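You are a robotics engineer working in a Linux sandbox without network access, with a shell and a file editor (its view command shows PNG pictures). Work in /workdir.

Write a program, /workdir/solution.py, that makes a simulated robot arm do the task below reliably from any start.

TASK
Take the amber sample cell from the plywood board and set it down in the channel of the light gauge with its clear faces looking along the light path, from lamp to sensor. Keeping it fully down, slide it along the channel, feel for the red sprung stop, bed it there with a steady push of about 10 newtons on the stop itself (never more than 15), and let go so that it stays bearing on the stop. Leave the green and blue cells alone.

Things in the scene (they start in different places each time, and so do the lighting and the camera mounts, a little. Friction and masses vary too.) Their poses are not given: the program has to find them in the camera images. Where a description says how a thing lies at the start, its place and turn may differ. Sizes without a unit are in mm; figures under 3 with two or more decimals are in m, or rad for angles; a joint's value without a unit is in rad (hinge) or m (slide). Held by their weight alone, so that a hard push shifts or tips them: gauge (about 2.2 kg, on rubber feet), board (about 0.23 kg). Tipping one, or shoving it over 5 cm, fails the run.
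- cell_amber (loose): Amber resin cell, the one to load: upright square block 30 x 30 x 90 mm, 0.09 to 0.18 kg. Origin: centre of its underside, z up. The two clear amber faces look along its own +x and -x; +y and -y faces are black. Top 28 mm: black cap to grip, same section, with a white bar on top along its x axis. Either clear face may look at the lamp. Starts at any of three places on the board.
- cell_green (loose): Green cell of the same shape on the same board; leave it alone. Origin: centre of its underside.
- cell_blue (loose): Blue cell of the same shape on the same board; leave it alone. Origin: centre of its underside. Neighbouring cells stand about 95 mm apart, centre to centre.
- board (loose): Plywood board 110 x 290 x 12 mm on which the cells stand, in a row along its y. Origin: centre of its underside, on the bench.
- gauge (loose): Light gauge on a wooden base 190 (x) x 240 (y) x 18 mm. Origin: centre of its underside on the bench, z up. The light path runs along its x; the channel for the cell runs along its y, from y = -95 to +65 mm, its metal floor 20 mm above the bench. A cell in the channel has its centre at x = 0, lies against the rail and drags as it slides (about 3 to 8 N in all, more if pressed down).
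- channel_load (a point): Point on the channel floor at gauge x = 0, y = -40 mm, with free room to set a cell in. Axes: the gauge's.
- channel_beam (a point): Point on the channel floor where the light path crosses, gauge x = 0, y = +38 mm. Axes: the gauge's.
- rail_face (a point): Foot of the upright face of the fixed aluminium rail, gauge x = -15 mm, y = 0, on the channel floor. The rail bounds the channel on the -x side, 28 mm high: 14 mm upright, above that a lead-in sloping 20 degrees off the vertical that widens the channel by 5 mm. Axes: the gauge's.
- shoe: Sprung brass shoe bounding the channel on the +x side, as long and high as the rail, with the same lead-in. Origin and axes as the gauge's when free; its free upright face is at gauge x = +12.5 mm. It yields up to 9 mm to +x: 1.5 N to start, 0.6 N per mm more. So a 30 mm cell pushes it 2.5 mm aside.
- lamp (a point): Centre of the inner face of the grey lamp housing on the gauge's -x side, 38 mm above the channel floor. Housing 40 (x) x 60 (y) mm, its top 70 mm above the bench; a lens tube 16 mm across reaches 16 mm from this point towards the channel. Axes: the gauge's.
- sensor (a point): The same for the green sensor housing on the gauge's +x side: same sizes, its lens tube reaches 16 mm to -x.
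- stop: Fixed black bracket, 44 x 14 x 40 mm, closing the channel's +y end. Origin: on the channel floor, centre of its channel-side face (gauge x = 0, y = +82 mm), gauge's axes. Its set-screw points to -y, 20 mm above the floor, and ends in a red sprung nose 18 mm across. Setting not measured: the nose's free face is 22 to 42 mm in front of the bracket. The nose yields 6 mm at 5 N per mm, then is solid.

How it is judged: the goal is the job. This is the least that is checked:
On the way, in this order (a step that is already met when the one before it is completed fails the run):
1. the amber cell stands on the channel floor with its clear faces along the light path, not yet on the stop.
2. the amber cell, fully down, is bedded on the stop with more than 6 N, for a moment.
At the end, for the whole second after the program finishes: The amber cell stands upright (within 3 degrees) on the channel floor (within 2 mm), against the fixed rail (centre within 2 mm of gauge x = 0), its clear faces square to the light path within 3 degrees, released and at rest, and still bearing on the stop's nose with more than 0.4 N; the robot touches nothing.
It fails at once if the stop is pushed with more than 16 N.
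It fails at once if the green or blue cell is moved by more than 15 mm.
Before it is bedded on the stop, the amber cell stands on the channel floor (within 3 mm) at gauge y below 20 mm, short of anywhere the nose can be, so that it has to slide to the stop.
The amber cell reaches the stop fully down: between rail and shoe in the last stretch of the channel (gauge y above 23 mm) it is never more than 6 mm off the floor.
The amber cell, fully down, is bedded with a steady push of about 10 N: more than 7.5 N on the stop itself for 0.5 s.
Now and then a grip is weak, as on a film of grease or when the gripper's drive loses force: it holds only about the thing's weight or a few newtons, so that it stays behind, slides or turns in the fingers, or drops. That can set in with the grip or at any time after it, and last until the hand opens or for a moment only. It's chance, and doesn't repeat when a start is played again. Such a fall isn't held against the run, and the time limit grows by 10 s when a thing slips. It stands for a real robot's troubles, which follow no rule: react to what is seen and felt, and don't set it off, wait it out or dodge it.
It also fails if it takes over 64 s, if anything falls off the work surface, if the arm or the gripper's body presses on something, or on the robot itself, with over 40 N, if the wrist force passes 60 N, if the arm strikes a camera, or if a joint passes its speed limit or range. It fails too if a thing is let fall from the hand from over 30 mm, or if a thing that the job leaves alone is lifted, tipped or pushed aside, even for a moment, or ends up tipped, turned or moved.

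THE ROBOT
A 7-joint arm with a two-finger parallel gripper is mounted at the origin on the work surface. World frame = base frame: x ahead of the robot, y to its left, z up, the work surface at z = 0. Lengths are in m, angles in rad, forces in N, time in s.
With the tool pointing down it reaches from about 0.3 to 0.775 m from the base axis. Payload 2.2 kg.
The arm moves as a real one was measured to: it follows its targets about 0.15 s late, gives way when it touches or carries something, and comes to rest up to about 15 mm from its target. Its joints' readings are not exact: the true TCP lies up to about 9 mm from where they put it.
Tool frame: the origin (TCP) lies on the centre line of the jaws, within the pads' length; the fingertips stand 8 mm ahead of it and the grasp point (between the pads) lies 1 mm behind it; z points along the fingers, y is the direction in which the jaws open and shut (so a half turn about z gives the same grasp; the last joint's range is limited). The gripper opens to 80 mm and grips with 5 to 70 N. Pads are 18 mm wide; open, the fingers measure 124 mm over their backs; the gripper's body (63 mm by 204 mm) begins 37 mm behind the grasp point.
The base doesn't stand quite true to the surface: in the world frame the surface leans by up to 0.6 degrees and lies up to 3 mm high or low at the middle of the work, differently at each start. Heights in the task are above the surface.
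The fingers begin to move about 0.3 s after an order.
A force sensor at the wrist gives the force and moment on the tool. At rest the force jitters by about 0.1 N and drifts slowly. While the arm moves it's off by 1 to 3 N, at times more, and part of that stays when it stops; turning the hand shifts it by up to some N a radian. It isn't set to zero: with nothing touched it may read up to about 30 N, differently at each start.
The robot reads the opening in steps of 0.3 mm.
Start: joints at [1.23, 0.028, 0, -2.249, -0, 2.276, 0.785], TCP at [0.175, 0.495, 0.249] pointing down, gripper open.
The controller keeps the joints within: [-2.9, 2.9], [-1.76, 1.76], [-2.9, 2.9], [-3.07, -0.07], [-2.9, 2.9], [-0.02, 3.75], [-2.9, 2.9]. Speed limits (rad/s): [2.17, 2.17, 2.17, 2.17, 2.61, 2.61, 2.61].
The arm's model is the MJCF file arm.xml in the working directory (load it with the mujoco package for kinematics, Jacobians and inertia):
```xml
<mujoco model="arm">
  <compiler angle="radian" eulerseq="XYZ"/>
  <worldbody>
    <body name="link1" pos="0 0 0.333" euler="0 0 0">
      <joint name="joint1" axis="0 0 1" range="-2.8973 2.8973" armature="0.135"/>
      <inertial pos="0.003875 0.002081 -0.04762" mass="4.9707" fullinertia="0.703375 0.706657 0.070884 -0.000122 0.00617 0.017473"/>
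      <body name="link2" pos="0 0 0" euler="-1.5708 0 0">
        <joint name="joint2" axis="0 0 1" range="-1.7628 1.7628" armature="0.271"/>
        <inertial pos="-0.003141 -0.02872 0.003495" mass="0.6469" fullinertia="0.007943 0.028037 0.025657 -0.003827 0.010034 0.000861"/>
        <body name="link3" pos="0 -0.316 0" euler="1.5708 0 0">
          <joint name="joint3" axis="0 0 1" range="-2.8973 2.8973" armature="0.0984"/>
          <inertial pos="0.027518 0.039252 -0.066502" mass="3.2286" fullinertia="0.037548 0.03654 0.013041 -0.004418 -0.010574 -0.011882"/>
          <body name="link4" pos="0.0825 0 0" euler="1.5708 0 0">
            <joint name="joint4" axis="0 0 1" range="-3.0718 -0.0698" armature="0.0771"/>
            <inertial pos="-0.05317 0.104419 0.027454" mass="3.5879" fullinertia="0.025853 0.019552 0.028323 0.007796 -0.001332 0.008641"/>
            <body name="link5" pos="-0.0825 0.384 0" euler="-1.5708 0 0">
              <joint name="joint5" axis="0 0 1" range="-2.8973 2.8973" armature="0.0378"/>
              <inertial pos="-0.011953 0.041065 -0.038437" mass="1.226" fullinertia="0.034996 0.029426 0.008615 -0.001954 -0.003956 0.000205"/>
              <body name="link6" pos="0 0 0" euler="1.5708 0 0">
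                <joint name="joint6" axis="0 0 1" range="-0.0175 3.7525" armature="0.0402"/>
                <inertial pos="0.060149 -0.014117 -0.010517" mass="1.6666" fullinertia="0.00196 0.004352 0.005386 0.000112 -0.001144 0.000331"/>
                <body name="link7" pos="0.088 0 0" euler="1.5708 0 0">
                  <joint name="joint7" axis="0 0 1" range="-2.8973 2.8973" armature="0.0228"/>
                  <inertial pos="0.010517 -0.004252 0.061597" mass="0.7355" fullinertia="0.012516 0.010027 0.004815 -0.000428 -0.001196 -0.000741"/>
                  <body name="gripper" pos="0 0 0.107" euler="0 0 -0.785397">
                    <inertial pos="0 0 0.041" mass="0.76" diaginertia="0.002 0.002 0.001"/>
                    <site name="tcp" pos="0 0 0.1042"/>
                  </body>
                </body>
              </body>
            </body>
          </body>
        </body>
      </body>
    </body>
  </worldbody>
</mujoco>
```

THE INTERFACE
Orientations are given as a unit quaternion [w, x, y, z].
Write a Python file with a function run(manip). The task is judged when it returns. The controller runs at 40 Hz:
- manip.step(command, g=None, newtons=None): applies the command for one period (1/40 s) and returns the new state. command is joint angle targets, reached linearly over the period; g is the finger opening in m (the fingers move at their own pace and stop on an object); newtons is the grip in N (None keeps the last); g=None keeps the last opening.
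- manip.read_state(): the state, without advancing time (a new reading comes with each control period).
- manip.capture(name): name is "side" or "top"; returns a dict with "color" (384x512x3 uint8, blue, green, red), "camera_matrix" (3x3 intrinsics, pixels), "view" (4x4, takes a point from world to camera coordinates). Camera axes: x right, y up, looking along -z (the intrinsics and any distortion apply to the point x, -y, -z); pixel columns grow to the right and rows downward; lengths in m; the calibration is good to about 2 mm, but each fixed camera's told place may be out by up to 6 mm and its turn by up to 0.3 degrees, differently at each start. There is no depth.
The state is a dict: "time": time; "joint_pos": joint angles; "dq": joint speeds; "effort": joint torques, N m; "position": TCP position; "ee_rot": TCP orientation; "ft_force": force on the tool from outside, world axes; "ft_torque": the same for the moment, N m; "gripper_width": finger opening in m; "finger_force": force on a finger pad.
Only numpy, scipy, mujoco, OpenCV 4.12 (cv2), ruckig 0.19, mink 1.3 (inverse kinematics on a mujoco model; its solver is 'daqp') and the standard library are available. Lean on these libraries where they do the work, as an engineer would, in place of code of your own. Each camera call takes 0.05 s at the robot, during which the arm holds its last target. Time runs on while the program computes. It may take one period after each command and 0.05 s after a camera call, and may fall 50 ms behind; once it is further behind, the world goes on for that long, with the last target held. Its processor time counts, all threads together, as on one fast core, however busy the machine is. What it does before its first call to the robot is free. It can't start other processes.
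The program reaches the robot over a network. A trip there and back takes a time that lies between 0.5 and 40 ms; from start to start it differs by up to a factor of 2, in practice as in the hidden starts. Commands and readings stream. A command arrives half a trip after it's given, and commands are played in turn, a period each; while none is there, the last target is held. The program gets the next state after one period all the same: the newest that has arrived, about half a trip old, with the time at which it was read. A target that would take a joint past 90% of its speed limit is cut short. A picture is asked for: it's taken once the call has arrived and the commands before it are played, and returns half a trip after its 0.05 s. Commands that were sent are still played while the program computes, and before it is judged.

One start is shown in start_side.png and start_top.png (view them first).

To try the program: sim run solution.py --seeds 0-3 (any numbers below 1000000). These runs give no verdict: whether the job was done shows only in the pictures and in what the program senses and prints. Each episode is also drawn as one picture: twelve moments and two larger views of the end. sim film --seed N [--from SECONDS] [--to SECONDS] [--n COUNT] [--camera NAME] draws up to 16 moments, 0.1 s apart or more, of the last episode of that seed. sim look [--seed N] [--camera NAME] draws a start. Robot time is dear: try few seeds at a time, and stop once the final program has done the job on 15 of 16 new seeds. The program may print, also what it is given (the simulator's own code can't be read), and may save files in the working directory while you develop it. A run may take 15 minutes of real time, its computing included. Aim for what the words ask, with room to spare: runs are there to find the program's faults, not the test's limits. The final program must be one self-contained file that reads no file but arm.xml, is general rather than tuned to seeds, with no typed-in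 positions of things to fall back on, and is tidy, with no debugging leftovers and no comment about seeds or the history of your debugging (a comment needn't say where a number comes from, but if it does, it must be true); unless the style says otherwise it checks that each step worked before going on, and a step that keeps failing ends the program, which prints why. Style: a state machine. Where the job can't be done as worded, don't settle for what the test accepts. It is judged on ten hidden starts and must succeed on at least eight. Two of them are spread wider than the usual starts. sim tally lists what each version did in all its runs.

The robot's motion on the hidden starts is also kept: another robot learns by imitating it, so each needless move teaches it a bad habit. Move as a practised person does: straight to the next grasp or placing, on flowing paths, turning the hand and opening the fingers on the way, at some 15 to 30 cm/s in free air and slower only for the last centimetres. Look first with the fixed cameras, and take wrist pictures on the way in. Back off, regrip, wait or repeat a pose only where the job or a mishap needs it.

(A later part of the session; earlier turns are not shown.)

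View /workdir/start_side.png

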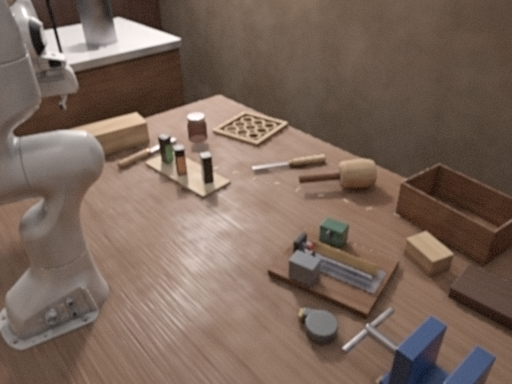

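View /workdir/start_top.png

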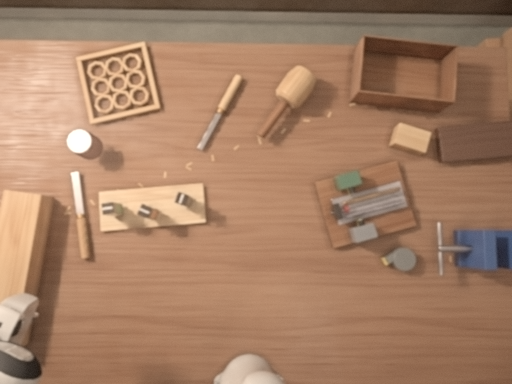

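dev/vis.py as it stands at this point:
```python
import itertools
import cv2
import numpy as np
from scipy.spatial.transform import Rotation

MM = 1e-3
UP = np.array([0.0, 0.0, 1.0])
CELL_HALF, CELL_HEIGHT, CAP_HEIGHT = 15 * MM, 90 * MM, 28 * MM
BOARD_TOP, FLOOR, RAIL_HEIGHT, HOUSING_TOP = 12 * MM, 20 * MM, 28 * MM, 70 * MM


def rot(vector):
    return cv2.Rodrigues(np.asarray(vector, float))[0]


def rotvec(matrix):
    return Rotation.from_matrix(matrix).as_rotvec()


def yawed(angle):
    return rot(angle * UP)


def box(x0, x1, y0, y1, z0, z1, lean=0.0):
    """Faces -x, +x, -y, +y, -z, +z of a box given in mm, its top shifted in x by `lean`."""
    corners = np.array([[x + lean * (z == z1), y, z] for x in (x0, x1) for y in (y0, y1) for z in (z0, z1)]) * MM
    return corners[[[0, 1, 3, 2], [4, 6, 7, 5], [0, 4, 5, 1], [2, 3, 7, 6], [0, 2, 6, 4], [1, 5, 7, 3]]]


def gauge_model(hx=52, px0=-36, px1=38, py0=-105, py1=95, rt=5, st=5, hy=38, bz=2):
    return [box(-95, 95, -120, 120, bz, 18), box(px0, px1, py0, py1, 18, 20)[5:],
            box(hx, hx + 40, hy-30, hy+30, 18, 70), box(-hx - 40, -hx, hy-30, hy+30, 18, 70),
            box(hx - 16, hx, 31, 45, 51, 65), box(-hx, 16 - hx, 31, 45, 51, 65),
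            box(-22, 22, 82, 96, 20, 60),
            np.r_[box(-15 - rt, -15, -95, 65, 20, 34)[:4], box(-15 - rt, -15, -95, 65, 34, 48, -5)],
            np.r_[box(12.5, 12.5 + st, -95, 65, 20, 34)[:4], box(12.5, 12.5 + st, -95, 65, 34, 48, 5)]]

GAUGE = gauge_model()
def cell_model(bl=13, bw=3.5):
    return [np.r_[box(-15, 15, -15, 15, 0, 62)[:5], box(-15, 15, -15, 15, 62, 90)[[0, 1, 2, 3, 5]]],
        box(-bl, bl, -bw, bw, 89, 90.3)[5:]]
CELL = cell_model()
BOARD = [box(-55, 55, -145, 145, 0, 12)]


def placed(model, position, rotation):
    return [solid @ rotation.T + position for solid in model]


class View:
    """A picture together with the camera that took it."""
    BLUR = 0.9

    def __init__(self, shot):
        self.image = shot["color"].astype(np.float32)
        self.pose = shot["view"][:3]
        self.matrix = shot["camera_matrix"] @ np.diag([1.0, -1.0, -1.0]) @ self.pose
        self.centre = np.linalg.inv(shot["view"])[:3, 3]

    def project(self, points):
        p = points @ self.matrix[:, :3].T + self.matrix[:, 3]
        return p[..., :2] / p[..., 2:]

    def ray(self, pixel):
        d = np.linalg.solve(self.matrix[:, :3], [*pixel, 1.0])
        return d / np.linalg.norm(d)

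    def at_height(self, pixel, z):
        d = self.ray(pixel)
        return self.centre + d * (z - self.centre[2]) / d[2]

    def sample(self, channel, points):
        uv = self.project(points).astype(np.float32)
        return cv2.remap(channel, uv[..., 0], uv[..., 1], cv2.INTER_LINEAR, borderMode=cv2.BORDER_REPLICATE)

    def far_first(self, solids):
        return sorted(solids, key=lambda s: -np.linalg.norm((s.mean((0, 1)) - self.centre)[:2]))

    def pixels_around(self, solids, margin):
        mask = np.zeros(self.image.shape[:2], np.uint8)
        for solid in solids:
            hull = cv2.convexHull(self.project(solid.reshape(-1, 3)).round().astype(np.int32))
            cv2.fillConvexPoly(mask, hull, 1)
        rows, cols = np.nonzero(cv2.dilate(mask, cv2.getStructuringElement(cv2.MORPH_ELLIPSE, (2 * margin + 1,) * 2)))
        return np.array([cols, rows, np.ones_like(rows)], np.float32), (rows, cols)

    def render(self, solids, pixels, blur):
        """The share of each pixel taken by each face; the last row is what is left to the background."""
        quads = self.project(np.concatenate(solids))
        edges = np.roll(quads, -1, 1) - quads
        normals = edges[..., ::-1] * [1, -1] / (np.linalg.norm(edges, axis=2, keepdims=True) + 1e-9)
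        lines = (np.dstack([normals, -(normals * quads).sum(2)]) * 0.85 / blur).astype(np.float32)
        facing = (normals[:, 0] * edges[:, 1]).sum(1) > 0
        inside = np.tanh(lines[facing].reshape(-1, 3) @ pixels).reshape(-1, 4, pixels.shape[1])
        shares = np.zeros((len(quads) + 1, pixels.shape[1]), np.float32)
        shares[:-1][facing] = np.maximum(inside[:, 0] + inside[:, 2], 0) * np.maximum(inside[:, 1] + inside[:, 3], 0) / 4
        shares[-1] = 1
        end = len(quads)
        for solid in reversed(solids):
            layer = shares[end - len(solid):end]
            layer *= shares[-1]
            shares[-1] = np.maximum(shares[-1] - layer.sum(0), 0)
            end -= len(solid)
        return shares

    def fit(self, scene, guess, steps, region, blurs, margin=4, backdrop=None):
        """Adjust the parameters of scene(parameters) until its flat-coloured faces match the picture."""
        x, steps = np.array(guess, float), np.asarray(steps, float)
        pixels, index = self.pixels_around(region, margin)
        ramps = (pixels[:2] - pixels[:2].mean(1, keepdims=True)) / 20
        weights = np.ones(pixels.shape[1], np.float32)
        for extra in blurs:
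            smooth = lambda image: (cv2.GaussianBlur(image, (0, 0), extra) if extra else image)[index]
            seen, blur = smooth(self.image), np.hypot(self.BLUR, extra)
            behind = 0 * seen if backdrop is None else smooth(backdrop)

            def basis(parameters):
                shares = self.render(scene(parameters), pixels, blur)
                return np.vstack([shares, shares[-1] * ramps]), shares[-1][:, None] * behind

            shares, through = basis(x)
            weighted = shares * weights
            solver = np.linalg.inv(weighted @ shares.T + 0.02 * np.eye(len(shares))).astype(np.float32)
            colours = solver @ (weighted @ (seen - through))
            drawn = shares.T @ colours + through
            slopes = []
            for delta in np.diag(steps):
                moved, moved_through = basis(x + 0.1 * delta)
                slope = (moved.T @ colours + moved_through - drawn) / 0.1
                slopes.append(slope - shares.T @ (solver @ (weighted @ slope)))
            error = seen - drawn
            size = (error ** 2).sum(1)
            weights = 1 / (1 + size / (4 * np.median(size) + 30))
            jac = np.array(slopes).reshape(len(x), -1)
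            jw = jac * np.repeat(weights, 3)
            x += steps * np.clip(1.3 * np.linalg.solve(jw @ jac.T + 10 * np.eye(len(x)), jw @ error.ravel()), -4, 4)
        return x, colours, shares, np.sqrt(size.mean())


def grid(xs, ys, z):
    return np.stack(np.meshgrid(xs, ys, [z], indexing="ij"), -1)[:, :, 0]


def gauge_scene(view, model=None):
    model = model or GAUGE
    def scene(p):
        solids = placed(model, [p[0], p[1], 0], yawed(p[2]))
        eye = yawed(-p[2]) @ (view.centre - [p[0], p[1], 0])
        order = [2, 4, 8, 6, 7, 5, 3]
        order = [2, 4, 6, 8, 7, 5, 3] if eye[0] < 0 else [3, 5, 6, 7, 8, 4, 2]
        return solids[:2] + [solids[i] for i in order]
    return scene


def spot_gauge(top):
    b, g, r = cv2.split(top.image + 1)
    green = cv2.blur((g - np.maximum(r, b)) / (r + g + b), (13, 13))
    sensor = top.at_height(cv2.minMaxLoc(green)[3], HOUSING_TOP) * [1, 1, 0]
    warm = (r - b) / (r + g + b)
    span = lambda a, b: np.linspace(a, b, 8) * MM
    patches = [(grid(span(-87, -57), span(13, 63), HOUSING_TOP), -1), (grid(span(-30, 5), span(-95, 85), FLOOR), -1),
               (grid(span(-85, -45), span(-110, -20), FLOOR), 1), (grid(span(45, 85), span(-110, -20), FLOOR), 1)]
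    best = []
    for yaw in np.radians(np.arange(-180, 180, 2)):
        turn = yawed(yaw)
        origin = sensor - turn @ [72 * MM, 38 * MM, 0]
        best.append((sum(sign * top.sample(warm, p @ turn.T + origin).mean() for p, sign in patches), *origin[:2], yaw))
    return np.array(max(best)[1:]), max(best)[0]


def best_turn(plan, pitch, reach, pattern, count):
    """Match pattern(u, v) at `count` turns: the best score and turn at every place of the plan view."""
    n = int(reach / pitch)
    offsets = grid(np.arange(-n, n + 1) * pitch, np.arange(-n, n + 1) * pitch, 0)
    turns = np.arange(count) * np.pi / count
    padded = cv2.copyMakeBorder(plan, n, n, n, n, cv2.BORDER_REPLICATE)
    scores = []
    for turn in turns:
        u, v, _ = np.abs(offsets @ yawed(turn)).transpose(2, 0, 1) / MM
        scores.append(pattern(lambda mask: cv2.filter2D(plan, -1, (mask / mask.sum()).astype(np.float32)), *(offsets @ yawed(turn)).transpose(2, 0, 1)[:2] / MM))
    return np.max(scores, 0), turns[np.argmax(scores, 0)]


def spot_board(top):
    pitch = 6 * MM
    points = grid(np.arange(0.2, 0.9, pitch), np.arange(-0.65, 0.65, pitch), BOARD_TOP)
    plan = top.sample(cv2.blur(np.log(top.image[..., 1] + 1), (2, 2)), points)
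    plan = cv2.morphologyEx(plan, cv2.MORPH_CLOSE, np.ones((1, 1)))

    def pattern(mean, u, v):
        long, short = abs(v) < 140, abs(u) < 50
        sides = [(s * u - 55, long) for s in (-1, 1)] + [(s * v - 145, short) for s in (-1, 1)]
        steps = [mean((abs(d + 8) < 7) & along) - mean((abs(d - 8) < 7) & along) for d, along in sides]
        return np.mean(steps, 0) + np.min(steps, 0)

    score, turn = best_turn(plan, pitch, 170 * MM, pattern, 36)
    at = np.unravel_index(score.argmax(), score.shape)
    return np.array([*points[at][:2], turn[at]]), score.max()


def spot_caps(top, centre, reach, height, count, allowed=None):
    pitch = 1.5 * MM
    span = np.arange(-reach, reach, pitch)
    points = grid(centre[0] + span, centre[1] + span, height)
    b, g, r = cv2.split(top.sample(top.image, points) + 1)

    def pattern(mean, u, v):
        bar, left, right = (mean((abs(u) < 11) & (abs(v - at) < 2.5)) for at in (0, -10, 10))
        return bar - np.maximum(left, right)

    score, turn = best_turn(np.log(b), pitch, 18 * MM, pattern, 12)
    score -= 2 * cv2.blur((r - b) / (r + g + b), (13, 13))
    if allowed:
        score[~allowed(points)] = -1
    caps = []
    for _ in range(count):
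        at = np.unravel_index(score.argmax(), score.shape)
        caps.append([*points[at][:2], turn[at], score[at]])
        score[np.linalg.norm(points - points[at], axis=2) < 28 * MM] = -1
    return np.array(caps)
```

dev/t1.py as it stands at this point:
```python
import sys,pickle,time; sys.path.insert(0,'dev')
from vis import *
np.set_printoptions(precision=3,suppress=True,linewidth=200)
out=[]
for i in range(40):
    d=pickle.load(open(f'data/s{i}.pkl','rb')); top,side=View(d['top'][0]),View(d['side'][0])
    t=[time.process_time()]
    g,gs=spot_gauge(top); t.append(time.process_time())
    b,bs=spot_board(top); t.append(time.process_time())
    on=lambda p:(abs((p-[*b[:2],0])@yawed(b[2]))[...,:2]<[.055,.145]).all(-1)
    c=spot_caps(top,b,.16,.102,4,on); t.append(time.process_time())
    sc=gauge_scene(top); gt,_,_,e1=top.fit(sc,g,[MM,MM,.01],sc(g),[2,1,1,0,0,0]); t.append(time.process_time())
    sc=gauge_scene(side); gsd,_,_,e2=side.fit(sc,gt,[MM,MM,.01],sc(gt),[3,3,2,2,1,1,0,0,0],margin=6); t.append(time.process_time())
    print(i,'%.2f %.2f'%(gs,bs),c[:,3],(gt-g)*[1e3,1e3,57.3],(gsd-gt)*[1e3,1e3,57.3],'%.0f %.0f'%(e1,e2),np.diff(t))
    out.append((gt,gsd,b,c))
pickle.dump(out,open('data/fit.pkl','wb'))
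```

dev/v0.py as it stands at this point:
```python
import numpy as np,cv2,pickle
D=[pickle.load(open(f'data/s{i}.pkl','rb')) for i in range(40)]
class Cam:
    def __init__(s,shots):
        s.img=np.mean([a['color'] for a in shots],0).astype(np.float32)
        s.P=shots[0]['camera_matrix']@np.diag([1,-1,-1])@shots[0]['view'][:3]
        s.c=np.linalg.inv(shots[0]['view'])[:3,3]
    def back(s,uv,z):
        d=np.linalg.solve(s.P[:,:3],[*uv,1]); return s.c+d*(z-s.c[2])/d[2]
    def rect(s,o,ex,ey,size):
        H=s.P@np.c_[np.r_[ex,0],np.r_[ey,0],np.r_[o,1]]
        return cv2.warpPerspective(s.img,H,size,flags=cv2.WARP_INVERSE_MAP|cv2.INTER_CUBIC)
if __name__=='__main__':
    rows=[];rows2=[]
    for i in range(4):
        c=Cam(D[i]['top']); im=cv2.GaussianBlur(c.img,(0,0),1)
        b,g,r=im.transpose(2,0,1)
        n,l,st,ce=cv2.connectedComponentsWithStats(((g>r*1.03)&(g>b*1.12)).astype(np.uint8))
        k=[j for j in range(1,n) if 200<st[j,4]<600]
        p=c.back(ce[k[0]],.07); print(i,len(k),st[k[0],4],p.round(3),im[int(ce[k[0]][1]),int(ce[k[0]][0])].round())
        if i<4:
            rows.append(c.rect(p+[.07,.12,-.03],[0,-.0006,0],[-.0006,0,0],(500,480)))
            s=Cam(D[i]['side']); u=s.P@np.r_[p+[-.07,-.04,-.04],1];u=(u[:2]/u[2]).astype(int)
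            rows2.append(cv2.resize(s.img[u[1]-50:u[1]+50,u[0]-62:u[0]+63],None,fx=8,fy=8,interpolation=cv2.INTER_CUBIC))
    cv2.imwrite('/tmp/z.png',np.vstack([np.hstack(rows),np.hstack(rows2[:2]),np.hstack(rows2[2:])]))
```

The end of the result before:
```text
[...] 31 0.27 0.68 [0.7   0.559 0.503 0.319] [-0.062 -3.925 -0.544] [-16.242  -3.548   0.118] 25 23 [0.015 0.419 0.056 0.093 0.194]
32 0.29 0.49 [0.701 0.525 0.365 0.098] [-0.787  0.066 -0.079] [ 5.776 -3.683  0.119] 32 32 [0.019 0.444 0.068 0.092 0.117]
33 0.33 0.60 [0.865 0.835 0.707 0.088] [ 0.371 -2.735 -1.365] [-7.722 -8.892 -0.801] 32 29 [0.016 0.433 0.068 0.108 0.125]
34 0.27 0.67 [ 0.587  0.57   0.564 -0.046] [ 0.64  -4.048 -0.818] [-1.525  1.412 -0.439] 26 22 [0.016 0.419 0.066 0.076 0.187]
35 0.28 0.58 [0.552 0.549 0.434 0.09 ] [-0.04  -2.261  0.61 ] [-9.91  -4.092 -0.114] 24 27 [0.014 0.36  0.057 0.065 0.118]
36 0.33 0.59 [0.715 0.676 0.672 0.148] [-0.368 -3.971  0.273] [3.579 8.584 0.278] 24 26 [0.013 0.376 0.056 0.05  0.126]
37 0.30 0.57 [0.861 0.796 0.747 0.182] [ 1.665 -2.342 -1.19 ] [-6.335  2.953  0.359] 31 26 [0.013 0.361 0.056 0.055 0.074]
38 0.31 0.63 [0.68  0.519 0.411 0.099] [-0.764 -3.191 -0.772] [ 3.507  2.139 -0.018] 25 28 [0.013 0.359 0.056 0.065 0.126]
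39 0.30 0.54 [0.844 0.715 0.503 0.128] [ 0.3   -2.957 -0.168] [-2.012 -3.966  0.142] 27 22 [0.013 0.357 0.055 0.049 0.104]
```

```bash
cd /workdir; python3 - <<'E'
s=open('dev/vis.py').read()
s=s[:s.index('def best_turn')]+'''
def spot_caps(top, height):
    """Grey spots that look like a cap's top (dark, white bar, dark): rows of x, y, yaw, score."""
    b, g, r = cv2.split(top.image + 1)
    warm = cv2.blur((r - b) / (r + g + b), (7, 7))
    spots = cv2.GaussianBlur(cv2.morphologyEx(warm, cv2.MORPH_BLACKHAT, np.ones((21, 21))), (0, 0), 1.5)
    rows, cols = np.nonzero((spots == cv2.dilate(spots, np.ones((9, 9)))) & (spots > 0.04))
    shifts = grid(*[np.arange(-10, 11, 2) * MM] * 2, 0).reshape(-1, 3)
    turns = np.arange(12) * np.pi / 12
    stripes = grid(np.linspace(-10, 10, 5) * MM, np.array([-21, -10, 0, 10, 21]) * MM, 0).reshape(-1, 3)
    probes = np.array([stripes @ yawed(turn).T for turn in turns])[:, None] + shifts[:, None]
    light, caps = np.log(g), []
    for pixel in zip(cols, rows):
        centre = top.at_height(pixel, height)
        seen = top.sample(light, centre + probes.reshape(-1, 25, 3)).reshape(len(turns), len(shifts), 5, 5)
        dark = seen[..., [1, 3]].max(-1)
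        bar = seen[..., 2] - dark
        score = np.minimum((bar.mean(-1) + bar.min(-1)) / 2, (seen[..., [0, 4]].max(-1) - dark).mean(-1))
        turn, shift = np.unravel_index(score.argmax(), score.shape)
        caps.append([*(centre + shifts[shift])[:2], turns[turn], score.max()])
    return np.array(sorted(caps, key=lambda cap: -cap[3])).reshape(-1, 4)
'''
open('dev/vis.py','w').write(s)
E
cat > dev/t2.py <<'E'
import sys,pickle,time; sys.path.insert(0,'dev')
from vis import *
np.set_printoptions(precision=2,suppress=True,linewidth=200)
F=pickle.load(open('data/fit.pkl','rb'))
A=[];B=[];C=[];E={}
for i in range(40):
    d=pickle.load(open(f'data/s{i}.pkl','rb')); top,side=View(d['top'][0]),View(d['side'][0])
    t=time.process_time(); c=spot_caps(top,.102); print(i,len(c),c[:6,3],c[3,:2],'%.3f'%(time.process_time()-t))
    for v,g,L in((top,F[i][0],A),(side,F[i][1],B)):
        sc=lambda p:gauge_scene(v,gauge_model(*p[3:10],38,p[10]))(p)
        x=np.r_[g,52,-36,38,-105,95,5,5,2]
        x,_,_,e=v.fit(sc,x,[MM,MM,.01]+[.5]*8,sc(x),[1,1,0,0,0,0,0,0]); L.append(np.r_[x[3:],(x[:3]-g)*[1e3,1e3,57]])
    for k in range(3):
        sc=lambda p:placed(cell_model(*p[3:]),[p[0],p[1],.012],yawed(p[2]))
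        x=np.r_[c[k,:3],13,3.5]
        for bl in(.5,.6,.7,.8,.9,1):
            top.BLUR=bl
            x,_,_,e=top.fit(sc,x,[MM,MM,.03,.5,.3],sc(x),[1,0,0,0,0,0],margin=2); E.setdefault(bl,[]).append([e,*x[3:]])
for L in A,B: print(np.median(L,0),np.std(L,0))
for k in E: print(k,np.median(E[k],0))
E
export OMP_NUM_THREADS=1 OPENBLAS_NUM_THREADS=1; python3 dev/t2.py
```

```text
0 48 [0.9  0.8  0.77 0.7  0.65 0.63] [0.81 0.27] 0.068
1 52 [0.69 0.6  0.59 0.59 0.54 0.45] [0.59 0.17] 0.075
2 54 [0.93 0.75 0.73 0.72 0.69 0.69] [0.68 0.13] 0.071
3 52 [0.75 0.74 0.73 0.7  0.68 0.64] [0.63 0.15] 0.070
4 48 [0.82 0.76 0.74 0.7  0.69 0.69] [0.81 0.27] 0.060
5 37 [0.71 0.69 0.66 0.57 0.52 0.47] [0.71 0.29] 0.052
6 56 [0.76 0.72 0.71 0.7  0.55 0.52] [0.48 0.22] 0.075
7 46 [0.76 0.72 0.66 0.61 0.6  0.59] [0.54 0.35] 0.073
8 56 [0.83 0.81 0.64 0.61 0.58 0.55] [0.81 0.42] 0.072
9 54 [0.72 0.63 0.59 0.58 0.56 0.49] [0.71 0.33] 0.071
10 44 [0.75 0.68 0.65 0.53 0.52 0.52] [0.55 0.09] 0.063
11 57 [0.75 0.71 0.67 0.64 0.63 0.62] [0.63 0.23] 0.077
12 46 [0.72 0.71 0.65 0.61 0.5  0.22] [0.71 0.32] 0.064
13 26 [0.61 0.54 0.46 0.18 0.16 0.14] [ 0.03 -0.08] 0.043
14 64 [0.7  0.68 0.61 0.55 0.53 0.51] [0.43 0.07] 0.085
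15 31 [0.52 0.51 0.35 0.15 0.11 0.08] [ 0.36 -0.5 ] 0.043
16 36 [0.81 0.72 0.6  0.57 0.44 0.22] [0.71 0.28] 0.047
17 40 [0.61 0.52 0.52 0.4  0.36 0.28] [0.75 0.26] 0.053
18 66 [0.87 0.79 0.7  0.65 0.55 0.54] [0.72 0.29] 0.084
19 37 [0.67 0.63 0.57 0.52 0.51 0.22] [0.82 0.28] 0.048
20 40 [0.85 0.81 0.73 0.68 0.67 0.47] [0.77 0.26] 0.055
21 53 [0.51 0.39 0.28 0.26 0.18 0.18] [ 0.62 -0.11] 0.074
22 53 [0.81 0.7  0.69 0.69 0.66 0.58] [0.72 0.4 ] 0.069
23 45 [0.8  0.75 0.67 0.6  0.56 0.39] [0.76 0.25] 0.060
24 45 [0.82 0.76 0.74 0.72 0.65 0.63] [0.76 0.27] 0.060
25 41 [0.64 0.61 0.57 0.51 0.5  0.34] [0.69 0.36] 0.051
26 54 [0.68 0.66 0.65 0.58 0.57 0.5 ] [0.85 0.28] 0.071
27 42 [0.8  0.74 0.68 0.67 0.57 0.55] [0.57 0.14] 0.058
28 47 [0.74 0.7  0.67 0.66 0.54 0.52] [0.86 0.29] 0.062
29 41 [0.78 0.77 0.71 0.66 0.63 0.36] [0.77 0.26] 0.057
30 38 [0.59 0.59 0.58 0.5  0.47 0.37] [0.6  0.31] 0.053
31 51 [0.72 0.69 0.61 0.6  0.58 0.53] [0.87 0.28] 0.068
32 47 [0.7  0.62 0.58 0.55 0.45 0.34] [0.82 0.28] 0.059
33 49 [0.83 0.82 0.7  0.55 0.52 0.49] [0.8  0.26] 0.068
34 38 [0.65 0.59 0.58 0.28 0.27 0.26] [0.76 0.4 ] 0.048
35 29 [0.62 0.6  0.5  0.48 0.34 0.22] [0.51 0.17] 0.037
36 56 [0.67 0.65 0.63 0.62 0.6  0.59] [0.81 0.27] 0.078
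37 61 [0.81 0.78 0.7  0.57 0.56 0.54] [0.69 0.39] 0.080
38 53 [0.69 0.65 0.61 0.6  0.55 0.51] [0.72 0.29] 0.060
39 53 [0.72 0.63 0.6  0.52 0.5  0.38] [0.59 0.29] 0.068
[  52.79  -36.42   37.97 -109.84   93.11    6.84    7.84   -1.76    0.44    0.55    0.02] [ 0.49  4.07  2.35  2.97  4.18  2.64  4.94 11.37  0.41  0.52  0.12]
[  52.91  -38.91   37.81 -109.72   97.15    5.01    2.55   -2.67    0.74    1.05   -0.02] [0.65 3.31 5.48 2.96 9.19 2.73 2.68 2.88 0.55 0.6  0.13]
0.5 [34.09 14.04  4.39]
0.6 [33.92 13.91  4.34]
0.7 [33.2  13.83  4.26]
0.8 [32.88 13.79  4.19]
0.9 [32.84 13.75  4.07]
1 [32.59 13.72  3.91]
```

```bash
cd /workdir; python3 - <<'E'
s=open('dev/vis.py').read()
s=s.replace("hx=52, px0=-36, px1=38, py0=-105, py1=95, rt=5, st=5, hy=38, bz=2","hx=53, px0=-38, px1=38, py0=-110, py1=96, rt=5, st=5, hy=38, bz=0").replace("bl=13, bw=3.5","bl=14, bw=4")
s=s.replace("""        caps.append([*(centre + shifts[shift])[:2], turns[turn], score.max()])""","""        tint = top.sample(warm, (centre + shifts[shift])[None, None]).item()
        caps.append([*(centre + shifts[shift])[:2], turns[turn], score.max() - 5 * max(tint - 0.08, 0)])""")
open('dev/vis.py','w').write(s)
E
cat > dev/t3.py <<'E'
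import sys,pickle,time; sys.path.insert(0,'dev')
from vis import *
np.set_printoptions(precision=2,suppress=True,linewidth=200)
F=pickle.load(open('data/fit.pkl','rb'))
acc={}
for i in range(40):
    d=pickle.load(open(f'data/s{i}.pkl','rb')); top,side=View(d['top'][0]),View(d['side'][0])
    c=spot_caps(top,.102); print(i,len(c),c[:6,3],c[3,:2])
    for n,v,g in(('t',top,F[i][0]),('s',side,F[i][1])):
        sc=gauge_scene(v); g=v.fit(sc,g,[MM,MM,.01],sc(g),[1,0,0,0])[0]
        for z in(.02,.048,.07):
            p=grid(np.arange(.125,-.125,-.0005),np.arange(.15,-.15,-.0005),z)@yawed(g[2]).T+[*g[:2],0]
            acc.setdefault((n,z),[]).append(v.sample(v.image,p))
im=np.vstack([np.hstack([np.mean(acc[n,z],0) for z in(.02,.048,.07)]) for n in 'ts'])
im=np.clip(im+1.0*(im-cv2.GaussianBlur(im,(0,0),5)),0,255).astype(np.uint8)
im[10::20,::20]=0;im[250::500,::2]=(255,0,0);im[::2,300::600]=(255,0,0)
cv2.imwrite('/tmp/z.png',im)
E
export OMP_NUM_THREADS=1 OPENBLAS_NUM_THREADS=1; python3 dev/t3.py
```

View /tmp/z.png

```text
0 48 [0.8  0.65 0.4  0.39 0.36 0.29] [0.6  0.08]
1 52 [0.6  0.59 0.59 0.35 0.19 0.15] [0.69 0.38]
2 54 [0.75 0.72 0.69 0.4  0.3  0.24] [0.78 0.42]
3 52 [0.73 0.7  0.5  0.41 0.31 0.29] [0.77 0.26]
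4 48 [0.82 0.72 0.69 0.31 0.3  0.24] [0.81 0.27]
5 37 [0.71 0.69 0.66 0.34 0.29 0.17] [0.71 0.29]
6 56 [0.76 0.64 0.52 0.28 0.25 0.19] [0.86 0.28]
7 46 [0.72 0.66 0.61 0.25 0.24 0.22] [0.75 0.25]
8 56 [0.64 0.51 0.45 0.39 0.32 0.3 ] [0.73 0.4 ]
9 54 [0.66 0.55 0.52 0.16 0.15 0.14] [ 0.37 -0.5 ]
10 44 [0.65 0.53 0.35 0.34 0.27 0.19] [0.86 0.28]
11 57 [0.75 0.64 0.49 0.28 0.27 0.25] [0.8  0.27]
12 46 [0.72 0.71 0.65 0.32 0.22 0.14] [0.71 0.32]
13 26 [0.61 0.54 0.46 0.16 0.14 0.13] [ 0.39 -0.54]
14 64 [0.7  0.55 0.53 0.36 0.23 0.23] [0.7  0.33]
15 31 [0.52 0.51 0.35 0.15 0.08 0.07] [ 0.36 -0.5 ]
16 36 [0.81 0.72 0.6  0.3  0.22 0.2 ] [0.71 0.28]
17 40 [0.61 0.2  0.19 0.19 0.19 0.15] [ 0.32 -0.53]
18 66 [0.87 0.79 0.7  0.35 0.26 0.24] [0.72 0.29]
19 37 [0.67 0.63 0.57 0.22 0.2  0.19] [0.22 0.59]
20 40 [0.85 0.81 0.73 0.38 0.36 0.18] [0.77 0.26]
21 53 [0.49 0.39 0.28 0.05 0.04 0.04] [ 0.37 -0.5 ]
22 53 [0.81 0.7  0.66 0.39 0.3  0.26] [0.85 0.28]
23 45 [0.78 0.74 0.28 0.24 0.23 0.19] [0.76 0.25]
24 45 [0.82 0.76 0.74 0.36 0.29 0.27] [0.76 0.27]
25 41 [0.61 0.57 0.42 0.3  0.23 0.16] [0.69 0.36]
26 54 [0.68 0.66 0.57 0.32 0.24 0.22] [0.76 0.26]
27 42 [0.67 0.55 0.35 0.3  0.28 0.22] [0.78 0.26]
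28 47 [0.67 0.54 0.52 0.37 0.36 0.34] [0.72 0.41]
29 41 [0.78 0.71 0.63 0.37 0.28 0.24] [0.81 0.27]
30 38 [0.58 0.5  0.37 0.32 0.28 0.19] [0.68 0.37]
31 51 [0.72 0.61 0.58 0.4  0.31 0.24] [0.82 0.27]
32 47 [0.69 0.62 0.45 0.32 0.2  0.19] [ 0.34 -0.53]
33 49 [0.83 0.82 0.7  0.16 0.15 0.15] [ 0.39 -0.54]
34 38 [0.61 0.57 0.55 0.14 0.12 0.1 ] [ 0.33 -0.54]
35 29 [0.6  0.5  0.48 0.37 0.22 0.21] [0.76 0.26]
36 56 [0.67 0.63 0.54 0.31 0.28 0.27] [0.77 0.26]
37 61 [0.81 0.78 0.7  0.24 0.23 0.2 ] [0.8  0.27]
38 53 [0.62 0.58 0.4  0.33 0.24 0.23] [0.7  0.34]
39 53 [0.72 0.63 0.52 0.38 0.27 0.18] [ 0.33 -0.54]
```

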